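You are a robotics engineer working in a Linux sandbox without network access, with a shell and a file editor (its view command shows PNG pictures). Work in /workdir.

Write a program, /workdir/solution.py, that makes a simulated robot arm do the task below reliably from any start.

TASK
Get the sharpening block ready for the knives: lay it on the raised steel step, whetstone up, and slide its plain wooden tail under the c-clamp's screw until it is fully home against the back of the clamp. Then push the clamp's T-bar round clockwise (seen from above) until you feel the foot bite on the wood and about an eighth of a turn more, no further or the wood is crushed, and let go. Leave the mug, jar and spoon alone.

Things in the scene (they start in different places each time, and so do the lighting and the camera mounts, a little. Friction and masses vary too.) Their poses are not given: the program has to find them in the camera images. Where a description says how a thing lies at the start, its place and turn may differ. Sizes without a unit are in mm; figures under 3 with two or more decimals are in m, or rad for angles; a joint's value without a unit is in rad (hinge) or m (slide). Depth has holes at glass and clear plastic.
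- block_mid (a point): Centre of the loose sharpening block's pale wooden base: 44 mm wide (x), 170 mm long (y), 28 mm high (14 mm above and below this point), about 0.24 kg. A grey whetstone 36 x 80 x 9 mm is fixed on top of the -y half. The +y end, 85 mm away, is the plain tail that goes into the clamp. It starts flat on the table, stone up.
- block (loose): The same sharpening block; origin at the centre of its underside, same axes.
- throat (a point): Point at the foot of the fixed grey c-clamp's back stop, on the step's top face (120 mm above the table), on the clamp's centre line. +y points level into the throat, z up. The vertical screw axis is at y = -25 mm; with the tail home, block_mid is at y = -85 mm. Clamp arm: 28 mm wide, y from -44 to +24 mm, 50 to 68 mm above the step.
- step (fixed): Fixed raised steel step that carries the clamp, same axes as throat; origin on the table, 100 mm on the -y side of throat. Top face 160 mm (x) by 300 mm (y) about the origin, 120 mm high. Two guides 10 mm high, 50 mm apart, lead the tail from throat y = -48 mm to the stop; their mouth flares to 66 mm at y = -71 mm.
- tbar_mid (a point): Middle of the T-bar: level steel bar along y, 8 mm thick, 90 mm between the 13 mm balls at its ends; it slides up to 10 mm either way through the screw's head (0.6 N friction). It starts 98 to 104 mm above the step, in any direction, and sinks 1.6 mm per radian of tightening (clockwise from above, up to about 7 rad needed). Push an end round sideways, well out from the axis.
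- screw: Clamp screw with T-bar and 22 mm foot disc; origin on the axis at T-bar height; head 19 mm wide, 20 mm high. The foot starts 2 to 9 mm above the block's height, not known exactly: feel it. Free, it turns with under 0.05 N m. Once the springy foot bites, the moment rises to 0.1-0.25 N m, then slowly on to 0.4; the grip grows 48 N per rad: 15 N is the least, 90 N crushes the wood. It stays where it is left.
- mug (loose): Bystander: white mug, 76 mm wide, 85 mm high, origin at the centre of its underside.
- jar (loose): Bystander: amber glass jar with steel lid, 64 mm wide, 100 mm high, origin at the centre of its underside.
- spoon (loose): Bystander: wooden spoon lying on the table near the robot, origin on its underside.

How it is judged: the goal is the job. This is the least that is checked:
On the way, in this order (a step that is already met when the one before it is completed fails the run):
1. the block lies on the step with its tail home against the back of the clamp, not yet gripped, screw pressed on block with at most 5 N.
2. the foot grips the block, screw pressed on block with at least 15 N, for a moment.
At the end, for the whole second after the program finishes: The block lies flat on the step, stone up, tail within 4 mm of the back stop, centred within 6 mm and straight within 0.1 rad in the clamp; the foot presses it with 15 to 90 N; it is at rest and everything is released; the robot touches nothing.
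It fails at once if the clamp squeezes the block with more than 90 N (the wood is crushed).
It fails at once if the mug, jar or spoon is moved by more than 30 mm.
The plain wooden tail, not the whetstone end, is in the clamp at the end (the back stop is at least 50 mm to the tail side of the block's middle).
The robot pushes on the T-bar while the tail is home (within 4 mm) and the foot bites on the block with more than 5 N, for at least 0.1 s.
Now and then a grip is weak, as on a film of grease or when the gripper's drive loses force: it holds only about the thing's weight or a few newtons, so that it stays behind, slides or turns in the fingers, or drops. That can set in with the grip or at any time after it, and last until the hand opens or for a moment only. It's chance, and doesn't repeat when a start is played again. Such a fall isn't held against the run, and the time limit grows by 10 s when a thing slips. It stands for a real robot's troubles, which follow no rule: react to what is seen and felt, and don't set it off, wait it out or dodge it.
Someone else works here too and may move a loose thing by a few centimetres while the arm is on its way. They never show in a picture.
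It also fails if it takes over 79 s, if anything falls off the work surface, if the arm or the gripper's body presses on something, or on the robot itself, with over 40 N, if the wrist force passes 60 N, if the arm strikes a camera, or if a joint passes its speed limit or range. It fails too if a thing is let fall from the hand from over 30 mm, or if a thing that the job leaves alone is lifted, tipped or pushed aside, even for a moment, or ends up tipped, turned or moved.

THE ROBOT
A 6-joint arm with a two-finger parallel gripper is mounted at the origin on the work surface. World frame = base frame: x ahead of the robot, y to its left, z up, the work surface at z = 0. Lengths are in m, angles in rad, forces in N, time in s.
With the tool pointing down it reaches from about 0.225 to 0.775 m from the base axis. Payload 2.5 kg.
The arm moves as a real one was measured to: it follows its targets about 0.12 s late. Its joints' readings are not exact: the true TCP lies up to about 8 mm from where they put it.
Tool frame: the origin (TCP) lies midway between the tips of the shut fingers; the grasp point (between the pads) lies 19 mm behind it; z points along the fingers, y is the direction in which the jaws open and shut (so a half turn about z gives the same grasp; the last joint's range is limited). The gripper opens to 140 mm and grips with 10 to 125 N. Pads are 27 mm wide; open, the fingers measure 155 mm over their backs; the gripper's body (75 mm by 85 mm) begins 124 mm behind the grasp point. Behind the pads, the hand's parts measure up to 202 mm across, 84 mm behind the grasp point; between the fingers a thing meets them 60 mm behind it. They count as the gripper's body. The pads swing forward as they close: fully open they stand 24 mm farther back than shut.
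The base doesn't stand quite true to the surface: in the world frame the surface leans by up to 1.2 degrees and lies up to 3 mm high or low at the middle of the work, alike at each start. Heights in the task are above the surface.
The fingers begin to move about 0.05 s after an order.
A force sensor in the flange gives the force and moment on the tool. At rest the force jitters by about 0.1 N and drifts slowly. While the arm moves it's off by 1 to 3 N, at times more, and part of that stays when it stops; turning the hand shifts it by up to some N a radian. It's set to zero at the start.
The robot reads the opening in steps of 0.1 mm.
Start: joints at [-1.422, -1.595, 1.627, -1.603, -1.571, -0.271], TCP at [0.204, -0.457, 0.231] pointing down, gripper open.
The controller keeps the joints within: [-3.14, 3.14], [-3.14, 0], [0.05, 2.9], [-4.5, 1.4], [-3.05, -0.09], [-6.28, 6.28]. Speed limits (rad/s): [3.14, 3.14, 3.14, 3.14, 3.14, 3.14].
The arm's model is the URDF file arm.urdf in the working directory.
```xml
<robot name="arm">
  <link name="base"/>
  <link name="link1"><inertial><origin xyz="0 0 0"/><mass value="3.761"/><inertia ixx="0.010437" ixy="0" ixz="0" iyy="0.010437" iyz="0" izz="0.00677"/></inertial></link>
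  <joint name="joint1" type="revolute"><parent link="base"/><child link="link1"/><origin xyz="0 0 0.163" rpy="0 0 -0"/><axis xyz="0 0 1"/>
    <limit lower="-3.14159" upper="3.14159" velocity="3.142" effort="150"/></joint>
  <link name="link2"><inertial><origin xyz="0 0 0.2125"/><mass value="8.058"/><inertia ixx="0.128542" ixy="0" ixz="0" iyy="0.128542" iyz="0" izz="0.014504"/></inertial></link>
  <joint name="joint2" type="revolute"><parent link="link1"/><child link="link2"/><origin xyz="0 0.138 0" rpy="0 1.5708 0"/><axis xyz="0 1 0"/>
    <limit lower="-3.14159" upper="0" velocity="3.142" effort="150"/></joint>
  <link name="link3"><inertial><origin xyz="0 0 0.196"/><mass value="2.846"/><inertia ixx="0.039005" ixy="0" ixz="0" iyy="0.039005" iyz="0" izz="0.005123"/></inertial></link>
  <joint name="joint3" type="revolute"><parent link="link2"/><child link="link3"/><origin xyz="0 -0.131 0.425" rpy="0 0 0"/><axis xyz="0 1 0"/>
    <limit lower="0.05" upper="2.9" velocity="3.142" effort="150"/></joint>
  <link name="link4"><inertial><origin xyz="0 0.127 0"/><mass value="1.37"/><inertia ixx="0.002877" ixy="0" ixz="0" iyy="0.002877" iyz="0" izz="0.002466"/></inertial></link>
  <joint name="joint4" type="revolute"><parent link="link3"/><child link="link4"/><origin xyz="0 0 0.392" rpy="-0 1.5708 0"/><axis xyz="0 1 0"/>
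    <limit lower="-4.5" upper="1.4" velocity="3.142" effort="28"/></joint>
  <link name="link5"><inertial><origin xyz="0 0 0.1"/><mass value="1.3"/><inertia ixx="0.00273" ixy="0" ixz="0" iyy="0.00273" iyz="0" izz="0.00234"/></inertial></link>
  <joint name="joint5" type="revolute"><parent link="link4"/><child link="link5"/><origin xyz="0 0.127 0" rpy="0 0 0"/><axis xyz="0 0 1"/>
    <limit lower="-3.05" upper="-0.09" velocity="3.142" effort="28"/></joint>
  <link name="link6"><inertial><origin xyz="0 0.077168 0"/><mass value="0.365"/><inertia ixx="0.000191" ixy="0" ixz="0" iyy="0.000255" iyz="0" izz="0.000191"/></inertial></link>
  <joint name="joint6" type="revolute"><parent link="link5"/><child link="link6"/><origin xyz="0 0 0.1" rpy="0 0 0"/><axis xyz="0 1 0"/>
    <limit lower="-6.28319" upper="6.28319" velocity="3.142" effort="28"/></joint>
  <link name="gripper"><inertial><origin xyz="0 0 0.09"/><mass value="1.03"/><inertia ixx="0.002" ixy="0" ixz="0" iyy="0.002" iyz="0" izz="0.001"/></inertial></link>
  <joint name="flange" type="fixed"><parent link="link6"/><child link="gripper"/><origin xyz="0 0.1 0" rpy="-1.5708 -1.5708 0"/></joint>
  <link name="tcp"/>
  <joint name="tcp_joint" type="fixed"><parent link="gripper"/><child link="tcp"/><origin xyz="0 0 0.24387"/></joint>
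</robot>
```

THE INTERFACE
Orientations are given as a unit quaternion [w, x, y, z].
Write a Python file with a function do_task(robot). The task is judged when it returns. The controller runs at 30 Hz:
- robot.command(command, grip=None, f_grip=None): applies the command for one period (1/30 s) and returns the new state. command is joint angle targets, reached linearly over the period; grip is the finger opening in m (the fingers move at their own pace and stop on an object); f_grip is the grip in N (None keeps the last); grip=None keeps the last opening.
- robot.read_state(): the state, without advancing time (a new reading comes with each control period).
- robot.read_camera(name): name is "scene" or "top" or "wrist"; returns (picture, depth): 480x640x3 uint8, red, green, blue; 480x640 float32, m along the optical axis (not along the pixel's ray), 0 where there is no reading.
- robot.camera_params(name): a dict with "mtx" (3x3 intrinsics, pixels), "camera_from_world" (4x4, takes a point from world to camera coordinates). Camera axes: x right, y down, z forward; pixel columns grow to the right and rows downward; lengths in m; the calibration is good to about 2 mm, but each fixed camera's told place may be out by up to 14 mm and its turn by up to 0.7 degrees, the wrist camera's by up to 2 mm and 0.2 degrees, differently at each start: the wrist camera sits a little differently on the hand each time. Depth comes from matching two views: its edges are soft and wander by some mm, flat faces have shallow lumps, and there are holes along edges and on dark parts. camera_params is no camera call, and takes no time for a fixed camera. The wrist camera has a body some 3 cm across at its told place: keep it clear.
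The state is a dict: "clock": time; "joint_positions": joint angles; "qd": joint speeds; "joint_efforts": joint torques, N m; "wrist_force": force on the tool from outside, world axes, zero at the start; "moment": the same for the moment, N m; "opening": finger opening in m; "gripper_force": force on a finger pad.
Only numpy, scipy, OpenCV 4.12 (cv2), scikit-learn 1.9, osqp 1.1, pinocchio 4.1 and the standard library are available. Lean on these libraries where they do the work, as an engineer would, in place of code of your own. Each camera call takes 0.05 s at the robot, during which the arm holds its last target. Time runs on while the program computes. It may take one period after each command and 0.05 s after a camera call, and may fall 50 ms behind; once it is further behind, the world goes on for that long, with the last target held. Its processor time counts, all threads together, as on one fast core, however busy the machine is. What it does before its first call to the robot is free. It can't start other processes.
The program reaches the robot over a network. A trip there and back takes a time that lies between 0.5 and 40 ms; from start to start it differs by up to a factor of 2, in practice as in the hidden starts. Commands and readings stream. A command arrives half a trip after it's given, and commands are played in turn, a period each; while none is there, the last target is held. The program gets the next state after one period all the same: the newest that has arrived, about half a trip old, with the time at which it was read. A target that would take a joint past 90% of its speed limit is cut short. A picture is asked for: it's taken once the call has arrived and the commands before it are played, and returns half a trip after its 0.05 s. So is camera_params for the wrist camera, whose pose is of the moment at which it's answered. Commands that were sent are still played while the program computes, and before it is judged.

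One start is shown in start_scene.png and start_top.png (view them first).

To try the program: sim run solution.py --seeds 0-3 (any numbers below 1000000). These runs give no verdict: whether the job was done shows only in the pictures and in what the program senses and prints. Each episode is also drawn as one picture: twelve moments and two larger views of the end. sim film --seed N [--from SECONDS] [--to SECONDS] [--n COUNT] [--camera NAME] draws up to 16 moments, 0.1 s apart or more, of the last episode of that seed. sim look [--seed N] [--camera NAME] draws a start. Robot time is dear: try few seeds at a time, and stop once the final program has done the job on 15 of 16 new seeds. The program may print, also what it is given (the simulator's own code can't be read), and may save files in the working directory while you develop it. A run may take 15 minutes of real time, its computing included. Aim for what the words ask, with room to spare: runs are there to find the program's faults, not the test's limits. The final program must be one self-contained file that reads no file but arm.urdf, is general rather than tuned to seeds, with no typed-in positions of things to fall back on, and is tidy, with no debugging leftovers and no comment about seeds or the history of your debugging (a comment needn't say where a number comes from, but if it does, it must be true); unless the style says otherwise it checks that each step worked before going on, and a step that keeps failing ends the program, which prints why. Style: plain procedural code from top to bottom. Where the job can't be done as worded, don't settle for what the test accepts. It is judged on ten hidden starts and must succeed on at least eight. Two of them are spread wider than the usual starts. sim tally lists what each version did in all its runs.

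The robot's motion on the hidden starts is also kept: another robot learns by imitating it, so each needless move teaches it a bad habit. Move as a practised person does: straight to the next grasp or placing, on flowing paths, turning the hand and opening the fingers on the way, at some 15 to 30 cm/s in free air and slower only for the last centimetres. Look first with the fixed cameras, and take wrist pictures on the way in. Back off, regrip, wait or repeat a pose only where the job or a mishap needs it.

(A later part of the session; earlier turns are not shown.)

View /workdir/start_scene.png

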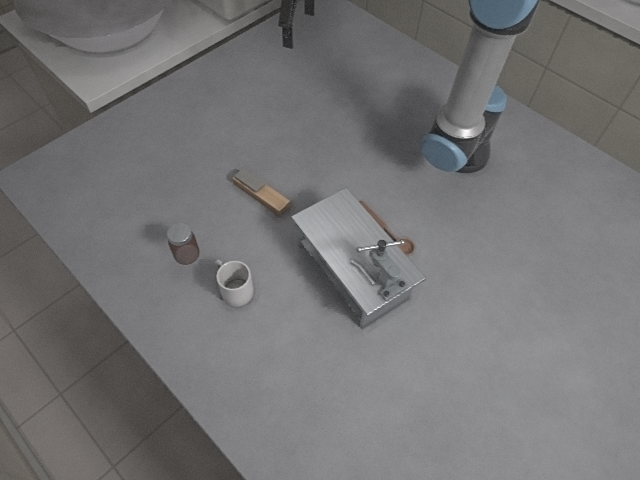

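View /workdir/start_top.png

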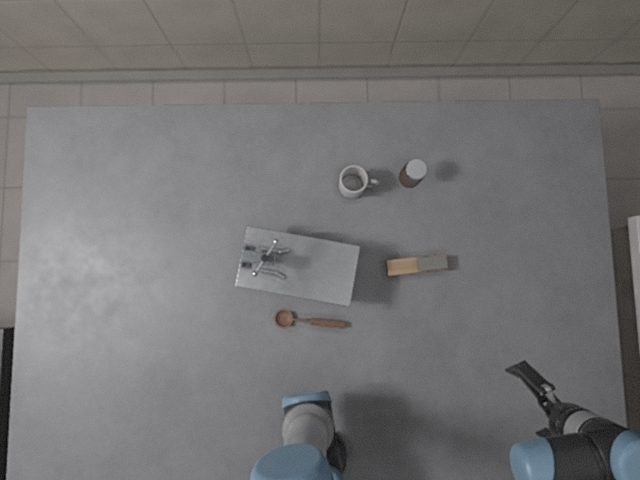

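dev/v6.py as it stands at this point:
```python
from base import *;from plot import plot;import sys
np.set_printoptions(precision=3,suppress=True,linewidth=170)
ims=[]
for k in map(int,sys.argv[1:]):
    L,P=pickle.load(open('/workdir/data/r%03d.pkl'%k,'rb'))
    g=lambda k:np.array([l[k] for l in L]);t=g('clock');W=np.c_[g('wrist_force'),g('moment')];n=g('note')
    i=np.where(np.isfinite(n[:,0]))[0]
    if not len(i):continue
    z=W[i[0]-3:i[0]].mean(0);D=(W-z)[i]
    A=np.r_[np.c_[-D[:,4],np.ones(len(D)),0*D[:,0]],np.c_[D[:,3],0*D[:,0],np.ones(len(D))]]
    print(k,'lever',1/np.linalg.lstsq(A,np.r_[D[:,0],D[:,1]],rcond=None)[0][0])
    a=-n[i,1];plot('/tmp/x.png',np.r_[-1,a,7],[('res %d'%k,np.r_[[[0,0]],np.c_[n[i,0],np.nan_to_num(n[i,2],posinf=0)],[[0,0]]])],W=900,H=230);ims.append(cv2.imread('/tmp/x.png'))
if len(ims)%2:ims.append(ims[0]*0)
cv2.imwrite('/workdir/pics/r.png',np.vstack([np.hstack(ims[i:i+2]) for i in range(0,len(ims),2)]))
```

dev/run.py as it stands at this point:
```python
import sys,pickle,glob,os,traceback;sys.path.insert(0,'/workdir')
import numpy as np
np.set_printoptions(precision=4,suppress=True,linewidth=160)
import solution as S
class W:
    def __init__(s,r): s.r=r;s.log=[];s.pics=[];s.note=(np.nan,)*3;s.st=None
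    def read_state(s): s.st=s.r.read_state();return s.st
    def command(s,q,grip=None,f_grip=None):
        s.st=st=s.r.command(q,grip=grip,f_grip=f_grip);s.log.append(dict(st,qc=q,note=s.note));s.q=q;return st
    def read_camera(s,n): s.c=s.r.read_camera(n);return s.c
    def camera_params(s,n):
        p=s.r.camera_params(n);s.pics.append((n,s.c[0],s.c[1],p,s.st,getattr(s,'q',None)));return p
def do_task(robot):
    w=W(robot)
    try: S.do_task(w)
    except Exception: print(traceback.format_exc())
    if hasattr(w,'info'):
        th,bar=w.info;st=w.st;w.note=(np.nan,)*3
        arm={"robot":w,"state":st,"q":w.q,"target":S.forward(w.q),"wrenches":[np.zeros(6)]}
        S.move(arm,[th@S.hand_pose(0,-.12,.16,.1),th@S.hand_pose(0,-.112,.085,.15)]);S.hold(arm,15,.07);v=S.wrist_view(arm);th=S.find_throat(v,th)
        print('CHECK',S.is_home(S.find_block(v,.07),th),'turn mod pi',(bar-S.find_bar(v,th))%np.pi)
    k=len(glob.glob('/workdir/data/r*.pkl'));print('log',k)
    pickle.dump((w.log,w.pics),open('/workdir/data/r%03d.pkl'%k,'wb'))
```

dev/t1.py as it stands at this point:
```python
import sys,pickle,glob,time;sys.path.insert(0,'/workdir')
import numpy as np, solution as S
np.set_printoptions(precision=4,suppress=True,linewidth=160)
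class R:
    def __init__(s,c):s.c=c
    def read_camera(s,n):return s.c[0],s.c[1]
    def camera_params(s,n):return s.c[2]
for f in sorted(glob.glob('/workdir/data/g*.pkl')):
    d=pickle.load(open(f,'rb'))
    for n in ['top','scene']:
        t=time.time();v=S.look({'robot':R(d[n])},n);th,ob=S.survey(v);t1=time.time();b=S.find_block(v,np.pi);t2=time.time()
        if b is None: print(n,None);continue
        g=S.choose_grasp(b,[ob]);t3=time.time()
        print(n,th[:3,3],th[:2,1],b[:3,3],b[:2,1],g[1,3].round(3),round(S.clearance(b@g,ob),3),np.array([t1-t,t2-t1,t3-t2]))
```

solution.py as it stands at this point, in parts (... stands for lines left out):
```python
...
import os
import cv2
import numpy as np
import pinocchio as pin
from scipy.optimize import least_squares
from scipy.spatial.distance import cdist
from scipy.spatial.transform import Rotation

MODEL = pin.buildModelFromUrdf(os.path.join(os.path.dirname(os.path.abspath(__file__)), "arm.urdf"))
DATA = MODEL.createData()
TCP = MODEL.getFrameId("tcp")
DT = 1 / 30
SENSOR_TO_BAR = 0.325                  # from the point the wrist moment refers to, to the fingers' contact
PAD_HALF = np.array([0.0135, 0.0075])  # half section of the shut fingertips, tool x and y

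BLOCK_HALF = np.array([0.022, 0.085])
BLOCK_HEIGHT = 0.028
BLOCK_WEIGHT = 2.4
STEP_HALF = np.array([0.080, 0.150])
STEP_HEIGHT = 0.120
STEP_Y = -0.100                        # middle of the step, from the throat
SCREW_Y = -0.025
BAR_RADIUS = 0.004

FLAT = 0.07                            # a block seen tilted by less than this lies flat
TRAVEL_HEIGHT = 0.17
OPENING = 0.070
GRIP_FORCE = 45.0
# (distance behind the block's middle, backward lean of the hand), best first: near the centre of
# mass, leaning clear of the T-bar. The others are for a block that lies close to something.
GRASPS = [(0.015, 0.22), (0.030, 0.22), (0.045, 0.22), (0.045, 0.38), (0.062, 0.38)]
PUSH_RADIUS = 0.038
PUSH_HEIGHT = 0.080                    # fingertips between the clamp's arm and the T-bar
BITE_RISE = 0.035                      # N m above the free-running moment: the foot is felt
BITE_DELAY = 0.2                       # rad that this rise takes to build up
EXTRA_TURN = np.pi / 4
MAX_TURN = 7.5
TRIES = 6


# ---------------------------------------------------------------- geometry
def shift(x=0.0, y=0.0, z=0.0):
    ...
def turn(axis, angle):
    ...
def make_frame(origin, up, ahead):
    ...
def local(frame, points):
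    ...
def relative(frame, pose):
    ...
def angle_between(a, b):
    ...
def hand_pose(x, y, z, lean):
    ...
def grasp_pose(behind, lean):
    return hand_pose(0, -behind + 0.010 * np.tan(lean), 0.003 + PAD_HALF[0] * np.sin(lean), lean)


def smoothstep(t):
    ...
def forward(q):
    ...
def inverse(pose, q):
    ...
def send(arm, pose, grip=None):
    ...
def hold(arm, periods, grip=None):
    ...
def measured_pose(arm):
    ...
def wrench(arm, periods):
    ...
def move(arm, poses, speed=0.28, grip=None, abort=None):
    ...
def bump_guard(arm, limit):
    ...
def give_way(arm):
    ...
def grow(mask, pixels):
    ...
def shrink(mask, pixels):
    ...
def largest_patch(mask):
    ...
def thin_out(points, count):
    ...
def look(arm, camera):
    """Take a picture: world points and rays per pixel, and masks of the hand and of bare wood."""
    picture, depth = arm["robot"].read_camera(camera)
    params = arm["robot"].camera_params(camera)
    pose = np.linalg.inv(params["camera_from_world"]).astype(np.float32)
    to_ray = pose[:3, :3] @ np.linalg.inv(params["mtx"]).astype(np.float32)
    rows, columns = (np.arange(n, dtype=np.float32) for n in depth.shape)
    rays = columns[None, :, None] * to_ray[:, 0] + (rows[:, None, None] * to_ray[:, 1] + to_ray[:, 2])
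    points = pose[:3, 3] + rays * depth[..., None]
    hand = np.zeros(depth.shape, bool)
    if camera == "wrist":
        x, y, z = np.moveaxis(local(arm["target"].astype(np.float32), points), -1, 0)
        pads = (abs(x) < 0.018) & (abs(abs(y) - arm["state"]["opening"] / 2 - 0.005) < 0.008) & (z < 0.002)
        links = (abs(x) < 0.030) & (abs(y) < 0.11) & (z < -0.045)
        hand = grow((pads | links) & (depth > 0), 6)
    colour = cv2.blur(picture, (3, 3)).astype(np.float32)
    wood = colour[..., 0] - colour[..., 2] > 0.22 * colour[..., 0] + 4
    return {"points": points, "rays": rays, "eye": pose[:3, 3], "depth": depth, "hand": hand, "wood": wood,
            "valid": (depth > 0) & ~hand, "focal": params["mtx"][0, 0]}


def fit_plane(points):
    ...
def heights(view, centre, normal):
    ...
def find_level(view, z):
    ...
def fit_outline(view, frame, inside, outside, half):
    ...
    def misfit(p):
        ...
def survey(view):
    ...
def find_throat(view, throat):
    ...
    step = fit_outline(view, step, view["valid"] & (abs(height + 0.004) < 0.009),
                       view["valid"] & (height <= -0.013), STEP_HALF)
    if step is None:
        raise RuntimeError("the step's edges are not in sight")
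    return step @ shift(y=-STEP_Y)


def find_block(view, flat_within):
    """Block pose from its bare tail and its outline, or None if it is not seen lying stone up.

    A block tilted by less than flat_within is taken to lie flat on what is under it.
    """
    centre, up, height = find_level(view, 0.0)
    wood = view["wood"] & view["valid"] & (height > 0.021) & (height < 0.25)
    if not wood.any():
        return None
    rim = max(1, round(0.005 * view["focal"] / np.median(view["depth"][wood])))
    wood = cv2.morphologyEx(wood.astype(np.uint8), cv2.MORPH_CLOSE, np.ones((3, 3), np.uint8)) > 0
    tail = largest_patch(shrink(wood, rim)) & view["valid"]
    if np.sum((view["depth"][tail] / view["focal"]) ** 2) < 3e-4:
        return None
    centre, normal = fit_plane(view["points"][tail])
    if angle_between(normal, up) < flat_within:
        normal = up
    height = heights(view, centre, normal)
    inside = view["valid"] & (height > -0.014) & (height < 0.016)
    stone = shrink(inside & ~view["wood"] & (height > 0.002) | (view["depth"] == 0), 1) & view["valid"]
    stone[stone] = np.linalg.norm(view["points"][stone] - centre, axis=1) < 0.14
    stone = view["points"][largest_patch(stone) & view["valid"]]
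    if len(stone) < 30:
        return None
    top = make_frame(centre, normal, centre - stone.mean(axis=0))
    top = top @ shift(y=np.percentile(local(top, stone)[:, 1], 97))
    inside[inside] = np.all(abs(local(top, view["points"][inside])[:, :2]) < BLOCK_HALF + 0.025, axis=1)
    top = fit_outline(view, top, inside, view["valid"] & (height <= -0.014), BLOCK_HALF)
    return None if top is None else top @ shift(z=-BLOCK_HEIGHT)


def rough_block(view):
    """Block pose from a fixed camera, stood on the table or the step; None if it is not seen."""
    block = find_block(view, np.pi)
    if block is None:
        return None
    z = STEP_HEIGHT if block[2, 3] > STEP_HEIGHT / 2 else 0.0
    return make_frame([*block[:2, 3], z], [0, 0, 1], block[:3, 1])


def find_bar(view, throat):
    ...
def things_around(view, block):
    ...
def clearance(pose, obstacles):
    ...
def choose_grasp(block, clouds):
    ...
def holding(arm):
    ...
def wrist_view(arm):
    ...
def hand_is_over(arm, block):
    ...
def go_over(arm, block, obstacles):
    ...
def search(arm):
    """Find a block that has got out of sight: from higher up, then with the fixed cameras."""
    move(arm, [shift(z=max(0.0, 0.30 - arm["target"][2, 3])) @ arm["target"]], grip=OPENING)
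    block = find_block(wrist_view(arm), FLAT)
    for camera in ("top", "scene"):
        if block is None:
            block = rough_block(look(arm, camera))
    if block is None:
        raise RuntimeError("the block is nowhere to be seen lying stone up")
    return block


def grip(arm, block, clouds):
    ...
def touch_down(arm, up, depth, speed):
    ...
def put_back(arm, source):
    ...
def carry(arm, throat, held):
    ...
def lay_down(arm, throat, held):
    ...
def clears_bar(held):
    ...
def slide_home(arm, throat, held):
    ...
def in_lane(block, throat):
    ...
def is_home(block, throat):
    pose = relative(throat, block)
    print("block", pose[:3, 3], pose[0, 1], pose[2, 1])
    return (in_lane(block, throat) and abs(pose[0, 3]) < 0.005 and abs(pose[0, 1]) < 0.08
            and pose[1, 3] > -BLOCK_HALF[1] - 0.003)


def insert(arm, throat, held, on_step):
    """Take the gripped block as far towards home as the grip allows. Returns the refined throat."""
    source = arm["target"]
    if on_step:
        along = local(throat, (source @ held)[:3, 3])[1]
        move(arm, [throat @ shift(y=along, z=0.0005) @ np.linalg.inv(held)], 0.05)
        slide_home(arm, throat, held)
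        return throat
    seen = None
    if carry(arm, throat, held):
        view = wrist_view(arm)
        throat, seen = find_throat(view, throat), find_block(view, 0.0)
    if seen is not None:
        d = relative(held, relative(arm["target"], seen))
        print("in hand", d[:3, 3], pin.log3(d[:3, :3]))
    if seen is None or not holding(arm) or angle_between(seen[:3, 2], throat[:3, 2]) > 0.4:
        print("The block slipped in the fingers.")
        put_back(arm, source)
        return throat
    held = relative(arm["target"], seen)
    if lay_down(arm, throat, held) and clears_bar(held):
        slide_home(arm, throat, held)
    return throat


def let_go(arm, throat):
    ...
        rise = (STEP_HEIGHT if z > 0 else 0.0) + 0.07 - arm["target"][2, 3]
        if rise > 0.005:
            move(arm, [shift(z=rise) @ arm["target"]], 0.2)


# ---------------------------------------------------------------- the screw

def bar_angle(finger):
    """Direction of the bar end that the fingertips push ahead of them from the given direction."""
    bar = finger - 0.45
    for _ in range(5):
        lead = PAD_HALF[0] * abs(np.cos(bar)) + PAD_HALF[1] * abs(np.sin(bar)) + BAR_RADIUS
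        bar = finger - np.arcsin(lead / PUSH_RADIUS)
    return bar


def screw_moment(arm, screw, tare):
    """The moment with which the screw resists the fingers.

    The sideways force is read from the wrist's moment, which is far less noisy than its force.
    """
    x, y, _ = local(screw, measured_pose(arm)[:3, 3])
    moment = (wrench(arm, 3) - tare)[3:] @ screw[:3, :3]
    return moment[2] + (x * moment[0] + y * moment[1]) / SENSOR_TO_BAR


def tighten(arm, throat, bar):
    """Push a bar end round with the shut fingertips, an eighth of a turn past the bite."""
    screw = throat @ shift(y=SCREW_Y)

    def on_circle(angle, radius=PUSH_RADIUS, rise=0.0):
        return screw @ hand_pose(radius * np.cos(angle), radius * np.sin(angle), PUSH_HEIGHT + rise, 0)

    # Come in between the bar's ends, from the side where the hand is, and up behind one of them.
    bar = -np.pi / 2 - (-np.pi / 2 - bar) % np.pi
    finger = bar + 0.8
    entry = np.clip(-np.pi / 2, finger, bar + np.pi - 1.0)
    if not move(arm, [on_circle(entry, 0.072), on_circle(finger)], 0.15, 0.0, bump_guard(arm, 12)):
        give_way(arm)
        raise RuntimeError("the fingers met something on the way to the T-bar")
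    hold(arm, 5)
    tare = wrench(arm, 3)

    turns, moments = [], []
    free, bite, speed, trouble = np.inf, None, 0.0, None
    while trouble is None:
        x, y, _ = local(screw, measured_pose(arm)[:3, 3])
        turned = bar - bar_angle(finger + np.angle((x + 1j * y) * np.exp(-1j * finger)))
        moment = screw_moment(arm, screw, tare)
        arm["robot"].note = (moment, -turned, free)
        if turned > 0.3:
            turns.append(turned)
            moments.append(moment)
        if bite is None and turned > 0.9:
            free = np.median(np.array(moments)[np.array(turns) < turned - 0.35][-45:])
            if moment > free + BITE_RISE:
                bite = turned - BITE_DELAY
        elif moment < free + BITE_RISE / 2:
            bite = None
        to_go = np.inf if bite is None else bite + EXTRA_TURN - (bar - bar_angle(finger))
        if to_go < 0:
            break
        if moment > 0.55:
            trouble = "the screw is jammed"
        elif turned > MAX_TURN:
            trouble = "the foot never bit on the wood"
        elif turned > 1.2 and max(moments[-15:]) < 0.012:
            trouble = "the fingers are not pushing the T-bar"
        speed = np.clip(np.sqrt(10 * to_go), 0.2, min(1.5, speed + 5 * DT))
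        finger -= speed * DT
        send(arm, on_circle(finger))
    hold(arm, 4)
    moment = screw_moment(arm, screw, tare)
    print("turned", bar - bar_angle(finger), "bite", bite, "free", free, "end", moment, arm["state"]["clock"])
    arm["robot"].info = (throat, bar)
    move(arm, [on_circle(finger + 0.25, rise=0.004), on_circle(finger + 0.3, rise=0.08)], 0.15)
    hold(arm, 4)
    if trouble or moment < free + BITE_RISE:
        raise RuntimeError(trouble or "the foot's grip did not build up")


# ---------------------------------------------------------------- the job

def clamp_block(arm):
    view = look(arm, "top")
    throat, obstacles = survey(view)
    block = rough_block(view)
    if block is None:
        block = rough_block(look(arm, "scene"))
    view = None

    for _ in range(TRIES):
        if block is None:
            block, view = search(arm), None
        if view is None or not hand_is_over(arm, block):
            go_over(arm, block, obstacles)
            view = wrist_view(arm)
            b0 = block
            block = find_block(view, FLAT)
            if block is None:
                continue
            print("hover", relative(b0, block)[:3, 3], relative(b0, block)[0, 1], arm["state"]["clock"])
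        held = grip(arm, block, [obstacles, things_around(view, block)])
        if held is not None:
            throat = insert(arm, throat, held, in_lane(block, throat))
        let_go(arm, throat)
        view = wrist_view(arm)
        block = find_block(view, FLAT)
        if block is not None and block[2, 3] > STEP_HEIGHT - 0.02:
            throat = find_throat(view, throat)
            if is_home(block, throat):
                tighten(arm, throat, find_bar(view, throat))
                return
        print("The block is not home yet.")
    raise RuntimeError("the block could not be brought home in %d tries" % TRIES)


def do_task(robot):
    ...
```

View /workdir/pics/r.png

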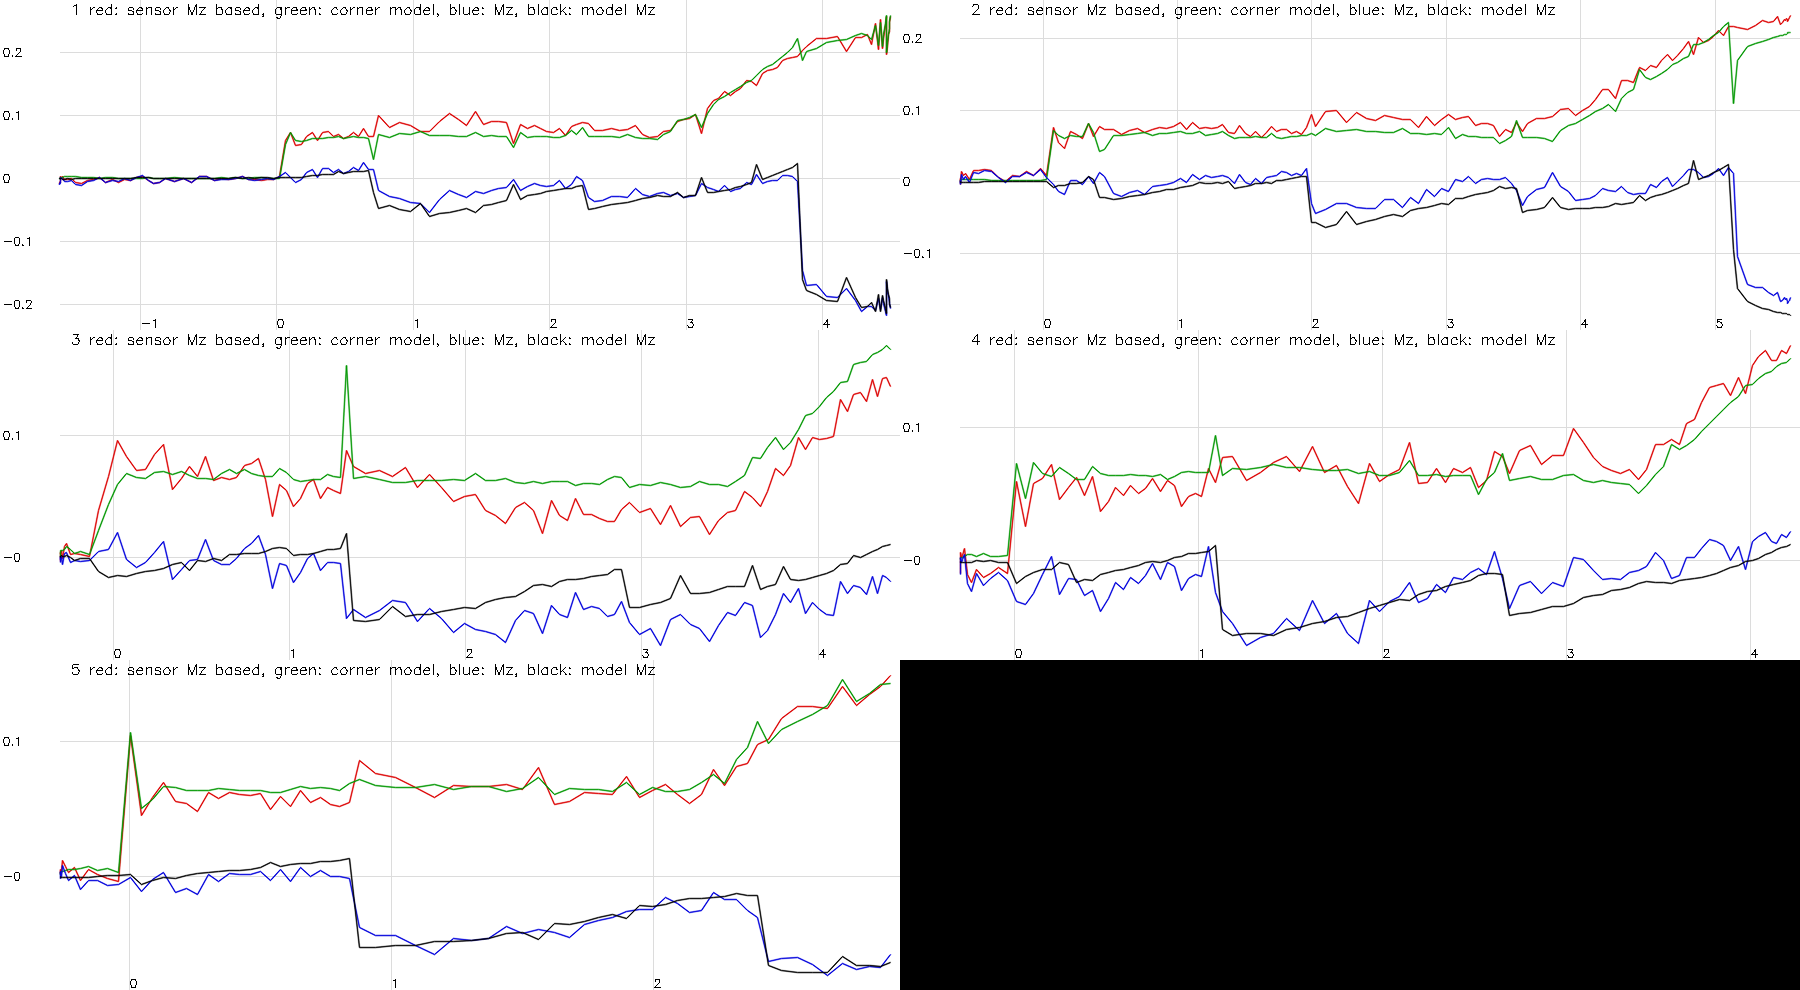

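```bash
cd /workdir; python3 - <<'E'
s=open('solution.py').read()
a=s.index('def find_block(');b=s.index('def rough_block')
s=s[:a]+'''def find_block(view):
    """Block pose from its bare tail, its stone and its outline; None if it is not seen stone up."""
    _, up, height = find_level(view, 0.0)
    wood = largest_patch(grow(view["wood"] & view["valid"] & (height > 0.021) & (height < 0.25), 1))
    tail = shrink(wood, 2 if view["fixed"] else 5) & view["valid"]
    if area(view, tail) < 1e-4:
        return None
    level = np.median(height[tail])
    if min(abs(level - BLOCK_HEIGHT), abs(level - BLOCK_HEIGHT - STEP_HEIGHT)) < 0.004:
        centre, normal = view["points"][tail & (abs(height - level) < 0.005)].mean(axis=0), up
    else:
        centre, normal = fit_plane(view["points"][tail])
    height = heights(view, centre, normal)
    inside = view["valid"] & (height > -0.014) & (height < 0.018)
    inside[inside] = np.linalg.norm(view["points"][inside] - centre, axis=1) < 0.15
    stone = inside & ~view["wood"] & (height > 0.003)
    stone &= largest_patch(shrink(grow(stone, 1), 2) & grow(inside & ~stone | stone, 0))
    if area(view, stone) < 5e-4:
        return None
    stone = view["points"][stone]
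    top = make_frame(centre, normal, centre - stone.mean(axis=0))
    across, along, _ = local(top, stone).T
    top = top @ shift(np.median(across), np.percentile(along, 97))
    inside[inside] = np.all(abs(local(top, view["points"][inside])[:, :2]) < BLOCK_HALF + 0.025, axis=1)
    top = fit_outline(view, top, inside, view["valid"] & (height <= -0.014), BLOCK_HALF)
    return None if top is None else top @ shift(z=-BLOCK_HEIGHT)


'''.replace(' & grow(inside & ~stone | stone, 0)','')+s[b:]
s=s.replace('find_block(view, np.pi)','find_block(view)').replace('find_block(view, FLAT)','find_block(view)').replace('find_block(view, 0.0)','find_block(view)').replace('find_block(wrist_view(arm), FLAT)','find_block(wrist_view(arm))')
s=s.replace('''FLAT = 0.07                            # a block seen tilted by less than this lies flat
''','')
s=s.replace('''"focal": params["mtx"][0, 0]}
''','''"focal": params["mtx"][0, 0], "fixed": camera != "wrist"}


def area(view, mask):
    return np.sum((view["depth"][mask] / view["focal"]) ** 2)
''')
s=s.replace('BITE_RISE = 0.035 ','BITE_RISE = 0.025 ').replace('BITE_DELAY = 0.2  ','BITE_DELAY = 0.25 ')
a=s.index('def bar_angle(');b=s.index('def tighten')
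s=s[:a]+'''def bar_angle(finger):
    """Direction of the bar end that the fingertips push ahead of them from the given direction."""
    bar = finger - 0.45
    for _ in range(5):
        lead = PAD_HALF @ np.abs([np.sin(bar), np.cos(bar)]) + BAR_RADIUS
        bar = finger - np.arcsin(lead / PUSH_RADIUS)
    return bar


def screw_moment(moment, finger):
    """The moment with which the screw resists, from the wrist's moment in the screw's axes.

    The wrist's level moments give the force at the fingertips with far less noise than its force
    does. That force acts at the fingertips' leading corner.
    """
    bar = bar_angle(finger)
    corner = PAD_HALF * np.sign([np.sin(bar), -np.cos(bar)])
    contact = PUSH_RADIUS * np.array([np.cos(finger), np.sin(finger)]) + corner
    return contact @ moment[:2] / SENSOR_TO_BAR


'''+s[b:]
s=s.replace('PAD_HALF = np.array([0.0135, 0.0075])  # half section of the shut fingertips, tool x and y','PAD_HALF = np.array([0.0075, 0.0135])  # half section of the shut fingertips: along the jaws, across')
s=s.replace('PAD_HALF[0] * np.sin(lean)','PAD_HALF[1] * np.sin(lean)')
a=s.index('    turns, moments = [], []');b=s.index('# ---------------------------------------------------------------- the job')
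s=s[:a]+'''    turns, moments = [], []
    free, bite, speed, trouble = np.inf, None, 0.0, None
    while trouble is None:
        x, y, _ = local(screw, measured_pose(arm)[:3, 3])
        reached = finger + np.angle((x + 1j * y) * np.exp(-1j * finger))
        turned = bar - bar_angle(reached)
        turns.append(turned)
        moments.append(screw_moment((wrench(arm, 1) - tare)[3:] @ screw[:3, :3], reached))
        moment = np.median(moments[-5:])
        arm["robot"].note = (moment, -turned, free)
        if bite is None and turned > 0.9:
            free = np.median([m for t, m in zip(turns, moments) if 0.25 < t < turned - 0.35])
            if moment > free + BITE_RISE:
                bite = turned - BITE_DELAY
        elif moment < free + BITE_RISE / 2:
            bite = None
        to_go = np.inf if bite is None else max(0.0, bite + EXTRA_TURN - (bar - bar_angle(finger)))
        if to_go == 0 and moment > free + 2 * BITE_RISE:
            break
        if moment > 0.55:
            trouble = "the screw is jammed"
        elif turned > MAX_TURN or (bite is not None and turned > bite + 1.3):
            trouble = "the foot's grip on the wood did not build up"
        elif turned > 0.9 and max(moments[-12:]) < 0.01:
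            trouble = "the fingers are not pushing the T-bar"
        speed = np.clip(np.sqrt(10 * to_go), 0.2, min(1.5, speed + 5 * DT))
        finger -= speed * DT
        send(arm, on_circle(finger))
    hold(arm, 3)
    print("turned", bar - bar_angle(finger), "bite", bite, "free", free, "end", moment, arm["state"]["clock"])
    arm["robot"].info = (throat, bar)
    move(arm, [on_circle(finger + 0.25, rise=0.004), on_circle(finger + 0.3, rise=0.08)], 0.15)
    hold(arm, 4)
    if trouble:
        raise RuntimeError(trouble)


'''+s[b:]
open('solution.py','w').write(s)
E
sed -i 's/S.find_block(v,.07)/S.find_block(v)/' dev/run.py; sed -i 's/S.find_block(v,np.pi)/S.rough_block(v)/' dev/t1.py
cat > dev/t2.py <<'E'
import sys,pickle,glob,time;sys.path.insert(0,'/workdir')
import numpy as np, solution as S, pinocchio as pin
np.set_printoptions(precision=4,suppress=True,linewidth=160)
class R:
    def __init__(s,c):s.c=c
    def read_camera(s,n):return s.c[1],s.c[2]
    def camera_params(s,n):return s.c[3]
def view(c): return S.look({'robot':R(c),'state':c[4],'target':None if c[5] is None else S.forward(c[5])},c[0])
if __name__=='__main__':
  for k in map(int,sys.argv[1:]):
    L,P=pickle.load(open('/workdir/data/r%03d.pkl'%k,'rb'))
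    th,_=S.survey(view(P[0]))
    for i,c in enumerate(P):
        t=time.time();v=view(c);b=S.find_block(v);t=time.time()-t
        if b is None: print(k,i,c[0],None);continue
        if c[0]=='wrist' and b[2,3]>.1: th=S.find_throat(v,th)
        r=S.relative(th,b);print(k,i,c[0],r[:3,3],pin.log3(r[:3,:3]),round(t,3))
E
python3 dev/t1.py | cut -c1-100; python3 dev/t2.py 0 2 3 4 5 6
```

```text
top [0.543  0.2092 0.12  ] [0.248  0.9688] [ 0.5877 -0.1933  0.    ] [-0.3241  0.946 ] -0.013 inf [0
scene [0.5295 0.2106 0.12  ] [0.2367 0.9716] [ 0.582  -0.1886  0.    ] [-0.2717  0.9624] -0.013 inf 
top [0.4485 0.2788 0.12  ] [-0.2325  0.9726] [ 0.4028 -0.135   0.    ] [-0.0646  0.9979] -0.013 inf 
scene [0.4662 0.2637 0.12  ] [-0.2354  0.9719] [ 0.4225 -0.148   0.    ] [-0.0465  0.9989] -0.013 in
top [0.6763 0.2279 0.12  ] [0.1793 0.9838] [ 0.4331 -0.3332  0.    ] [0.6124 0.7905] -0.013 inf [0.0
scene [0.6599 0.2362 0.12  ] [0.1954 0.9807] [ 0.4181 -0.323   0.    ] [0.6066 0.795 ] -0.013 inf [0
top [0.4724 0.1975 0.12  ] [-0.0404  0.9992] [ 0.3723 -0.2376  0.    ] [-0.0065  1.    ] -0.013 inf 
scene [0.4764 0.208  0.12  ] [-0.0601  0.9982] [ 0.3791 -0.2265  0.    ] [0.0357 0.9994] -0.013 inf 
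top [0.6466 0.3074 0.12  ] [0.2091 0.9779] [ 0.4739 -0.3274  0.    ] [0.3167 0.9485] -0.013 inf [0.0
scene [0.6448 0.3027 0.12  ] [0.2162 0.9763] [ 0.4848 -0.329   0.    ] [0.3432 0.9393] -0.013 inf [0
top [0.6769 0.1758 0.12  ] [0.1257 0.9921] [ 0.5582 -0.1787  0.    ] [0.3199 0.9474] -0.013 0.116 [0
scene [0.6766 0.1723 0.12  ] [0.0928 0.9957] [ 0.5682 -0.1888  0.    ] [0.3578 0.9338] -0.013 0.082 
top [0.5546 0.2763 0.12  ] [0.0448 0.999 ] [ 0.5428 -0.2314  0.    ] [0.2035 0.9791] -0.013 inf [0.0
scene [0.568  0.2795 0.12  ] [0.0676 0.9977] [ 0.5574 -0.2287  0.    ] [0.1971 0.9804] -0.013 inf [0
top [0.6379 0.1585 0.12  ] [0.1282 0.9918] [ 0.5226 -0.2318  0.    ] [-0.2567  0.9665] -0.013 0.048 
scene [0.6319 0.1682 0.12  ] [0.1594 0.9872] [ 0.5121 -0.2157  0.    ] [-0.1429  0.9897] -0.013 0.04
top [0.5771 0.1633 0.12  ] [-0.1049  0.9945] [ 0.5204 -0.2513  0.    ] [0.0991 0.9951] -0.013 inf [0
scene None
top [0.6581 0.1154 0.12  ] [-0.151   0.9885] [ 0.5567 -0.1204  0.    ] [-0.167  0.986] -0.041 0.017 
scene [0.6424 0.1175 0.12  ] [-0.1345  0.9909] [ 0.5437 -0.1105  0.    ] [-0.0787  0.9969] -0.058 0.
top [0.5309 0.1217 0.12  ] [0.174  0.9847] [ 0.5306 -0.3253  0.    ] [-0.2431  0.97  ] -0.013 inf [0
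scene [0.5396 0.1286 0.12  ] [0.1901 0.9818] [ 0.5419 -0.307   0.    ] [-0.1986  0.9801] -0.013 0.05
top [0.4726 0.3176 0.12  ] [0.2125 0.9772] [ 0.5327 -0.1353  0.    ] [0.2616 0.9652] -0.013 inf [0.0
scene [0.4877 0.303  0.12  ] [0.2477 0.9688] [ 0.5442 -0.1476  0.    ] [0.2418 0.9703] -0.013 inf [0
0 0 top [-0.1407 -0.3918 -0.1267] [ 0.0154  0.0008 -0.17  ] 0.022
0 1 wrist [-0.1403 -0.4084 -0.1262] [ 0.0114  0.0037 -0.1339] 0.03
0 2 wrist [-0.001  -0.2077  0.0399] [-0.0093 -0.0063  0.0032] 0.028
0 3 wrist [ 0.0002 -0.0834 -0.0002] [-0.0006  0.0006 -0.0084] 0.025
2 0 top [-0.1386 -0.5956 -0.118 ] [ 0.0091  0.0034 -0.4788] 0.022
2 1 wrist [-0.1293 -0.6044 -0.1264] [ 0.0089  0.0076 -0.5001] 0.025
2 2 wrist [ 0.0135 -0.2201  0.0389] [-0.0085 -0.0048  0.0249] 0.028
2 3 wrist [ 0.002  -0.0839 -0.0003] [-0.0001 -0.0001 -0.0017] 0.024
3 0 top [-0.0732 -0.3667 -0.1291] [ 0.0055  0.003  -0.1996] 0.02
3 1 wrist [-0.072  -0.3637 -0.1279] [ 0.0085  0.0083 -0.2208] 0.023
3 2 wrist [ 0.0011 -0.2315  0.0422] [-0.0087 -0.0053 -0.0237] 0.028
3 3 wrist [ 0.0011 -0.0836 -0.    ] [-0.0002 -0.0004 -0.0001] 0.029
3 4 wrist [ 0.0011 -0.0834 -0.    ] [-0.0002  0.      0.002 ] 0.028
4 0 top [ 0.011  -0.5077 -0.1177] [-0.0007 -0.0008 -0.1602] 0.02
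4 1 wrist [ 0.0116 -0.5025 -0.1267] [ 0.0092  0.0073 -0.1382] 0.025
4 2 wrist [ 0.0016 -0.2297  0.0398] [-0.0083 -0.0078  0.0104] 0.029
4 3 wrist [ 0.0004 -0.0829 -0.0002] [ 0.0001 -0.0009  0.0006] 0.024
4 4 wrist [ 0.0005 -0.084  -0.0003] [ 0.0001 -0.0001  0.0071] 0.027
5 0 top [-0.0362 -0.6568 -0.1329] [ 0.0071  0.0072 -0.1116] 0.02
5 1 wrist [-0.0249 -0.6592 -0.1306] [ 0.009   0.0074 -0.0896] 0.027
5 2 wrist [-0.0035 -0.2241  0.0435] [-0.0054 -0.0063 -0.0051] 0.029
5 3 wrist [ 0.0005 -0.0836 -0.    ] [-0.0003 -0.0001 -0.0068] 0.027
5 4 wrist [ 0.0003 -0.0835 -0.    ] [-0.      0.0002 -0.0076] 0.026
6 0 top [-0.1177 -0.4306 -0.1152] [-0.0023  0.0055 -0.034 ] 0.022
6 1 wrist [-0.1303 -0.3949 -0.1265] [ 0.0117  0.0052 -0.0127] 0.026
6 2 wrist [ 0.001  -0.2385  0.0409] [-0.0103 -0.0078 -0.0001] 0.028
6 3 wrist [ 0.0022 -0.0838 -0.0001] [-0.0006  0.     -0.011 ] 0.026
6 4 wrist [ 0.0022 -0.0832 -0.0001] [-0.0004 -0.0004 -0.0131] 0.029
6 5 top None
6 6 scene [ 0.0095 -0.0781 -0.001 ] [-0.0043 -0.0111  0.0094] 0.02
6 7 wrist [ 0.0019 -0.0849 -0.    ] [-0.0004  0.001  -0.0155] 0.026
6 8 wrist [ 0.0016 -0.0844 -0.    ] [-0.0004 -0.0002  0.0092] 0.027
6 9 wrist [ 0.0012 -0.0834  0.0001] [-0.0001  0.0004  0.0025] 0.025
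6 10 top None
6 11 scene [ 0.0087 -0.0815 -0.0018] [-0.0055 -0.0091 -0.0166] 0.022
6 12 wrist [ 0.0013 -0.0853 -0.0001] [-0.0001  0.      0.0075] 0.026
6 13 wrist [ 0.0013 -0.084   0.    ] [-0.0003  0.      0.0023] 0.024
6 14 top None
6 15 scene [ 0.0085 -0.0811 -0.0008] [-0.0048 -0.0095 -0.016 ] 0.022
6 16 wrist [ 0.0013 -0.0846 -0.    ] [-0.0001 -0.0001  0.0091] 0.026
6 17 wrist [ 0.0012 -0.0838 -0.0001] [-0.0003 -0.0004  0.0082] 0.024
6 18 top None
6 19 scene [ 0.0068 -0.0852 -0.0034] [0.045  0.1289 0.0468] 0.022
6 20 wrist [ 0.0013 -0.0848 -0.0001] [0.     0.0002 0.006 ] 0.025
6 21 wrist [ 0.0012 -0.0846 -0.0001] [-0.0003 -0.0004  0.0006] 0.025
6 22 top None
6 23 scene [ 0.0071 -0.0821 -0.0026] [-0.0049 -0.0107 -0.0135] 0.023
6 24 wrist [ 0.0009 -0.0848 -0.    ] [-0.0004 -0.0002  0.0097] 0.026
```

```bash
cd /workdir; sed -i 's/and pose\[1, 3\] > -BLOCK_HALF\[1\] - 0.003)/and pose[1, 3] > -BLOCK_HALF[1] - 0.0018)/' solution.py; sim run dev/run.py --seeds 7-10;  cd dev; python3 v6.py 7 8 9 10
```

View /workdir/pics/r.png

```text
seed 7: ran (20.09 s, 0.17 s of it while the program computed)
  peaks (forces smoothed over 0.04 s; joint_speed as a share of its limit): {'wrist_N': 10.83, 'joint_speed': 0.43}
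  printed:
    hover [-0.0002  0.0078 -0.0063] 0.03470807152043694 2.7833
    grasp [ 0.     -0.0128  0.0059] 0.0601665263707928
    in hand [-0.0005  0.0004  0.0005] [-0.0013  0.0016  0.0086]
    landed True [-0.0001 -0.17   -0.0005] 7.4417
    home [-1.1331 -7.4648  4.6004] [ 0.     -0.0856 -0.0006] 9.475
    block [ 0.0011 -0.0843 -0.0002] 0.006201549250455645 -0.0003754508358964453
    bar h 0.10690553489200141
    turned 5.522023660489595 bite 4.736347327532709 free 0.06319422837646792 end 0.14154190610204992 16.0417
    The block is home and clamped.
    block [ 0.0009 -0.0849 -0.0003] 0.009661235504766377 -0.0003625219334678589
    bar h 0.09807562274104076
    CHECK True turn mod pi 2.3657210143771357
    log 9
seed 8: ran (18.98 s, 0.15 s of it while the program computed)
  peaks (forces smoothed over 0.04 s; joint_speed as a share of its limit): {'wrist_N': 10.7, 'joint_speed': 0.41}; upsets: ['block was moved 16 mm at 2.1 s']
  printed:
    hover [ 0.0059  0.0267 -0.0064] -0.016526303521471584 2.6417
    grasp [ 0.     -0.0128  0.0059] inf
    in hand [-0.001  -0.0005  0.0001] [ 0.0003  0.0041 -0.0022]
    landed True [-0.0001 -0.17   -0.0005] 7.3417
    home [-0.8992 -8.3466  3.7303] [-0.0001 -0.0861 -0.0007] 9.3417
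    block [ 0.0018 -0.0836 -0.0001] -0.002725307557618743 -0.0006669769677313956
    bar h 0.10312693983025914
    turned 3.4053927587063466 bite 2.613342240449204 free 0.06442384392295572 end 0.14530143148927893 14.975
    The block is home and clamped.
    block [ 0.0017 -0.0841 -0.0002] -0.006638481413957846 -0.0004970283955933856
    bar h 0.09786763742885807
    CHECK True turn mod pi 0.22315297056988825
    log 8
seed 9: ran (20.22 s, 0.21 s of it while the program computed)
  peaks (forces smoothed over 0.04 s; joint_speed as a share of its limit): {'wrist_N': 10.82, 'joint_speed': 0.34}; upsets: ['block was moved 22 mm at 2.5 s']
  printed:
    hover [-0.0325 -0.0079 -0.0056] -0.014788684950439238 2.825
    grasp [ 0.     -0.0428  0.0059] 0.023615435126033466
    in hand [ 0.0006  0.0001 -0.0034] [-0.0379 -0.0017  0.0033]
    landed True [-0.0001 -0.17   -0.0013] 7.9333
    home [-0.6868 -8.5995  3.2106] [-0.0002 -0.085  -0.0016] 10.0667
    block [ 0.0019 -0.0838 -0.0003] -0.008944193940719372 -0.0002646355574143425
    bar h 0.10638733375352884
    turned 4.758530365890242 bite 3.9722229347949707 free 0.06666715382276434 end 0.16241346114952251 16.1083
    The block is home and clamped.
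    block [ 0.0021 -0.0834 -0.0001] 0.00308500603323832 -0.0002987406592868746
    bar h 0.09902829034107108
    CHECK True turn mod pi 1.5542149400502288
    log 10
seed 10: ran (19.54 s, 0.17 s of it while the program computed)
  peaks (forces smoothed over 0.04 s; joint_speed as a share of its limit): {'wrist_N': 12.45, 'joint_speed': 0.46}
  printed:
    hover [ 0.0044 -0.0027 -0.008 ] -0.03705075628605697 2.7167
    grasp [ 0.     -0.0128  0.0059] 0.07767492729359948
    in hand [-0.0011 -0.0007  0.0001] [-0.0014  0.0005  0.0047]
    landed True [-0.0001 -0.17   -0.0008] 7.675
    home [-0.7672 -7.1106  3.916 ] [-0.0002 -0.0862 -0.0011] 9.6417
    block [-0.0003 -0.0842 -0.0002] 0.007811910918164996 -0.0003209852787393761
    bar h 0.10664844474925884
    turned 4.567547219416051 bite 3.7787199183649154 free 0.06138498861164114 end 0.13816309338969318 15.3583
    The block is home and clamped.
    block [ 0.0001 -0.084  -0.0003] 0.004320062642772622 -0.00021836794728691933
    bar h 0.09937020676438524
    CHECK True turn mod pi 1.4269172232428673
    log 7
seed 7 drawn, picture: /workdir/pics/film_35_7.png
seed 8 drawn, picture: /workdir/pics/film_35_8.png
seed 9 drawn, picture: /workdir/pics/film_35_9.png
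seed 10 drawn, picture: /workdir/pics/film_35_10.png
4 run
7 lever 0.28114290624291755
8 lever 0.28909908238305804
9 lever 0.2850104617594104
10 lever 0.29890691088893945
```

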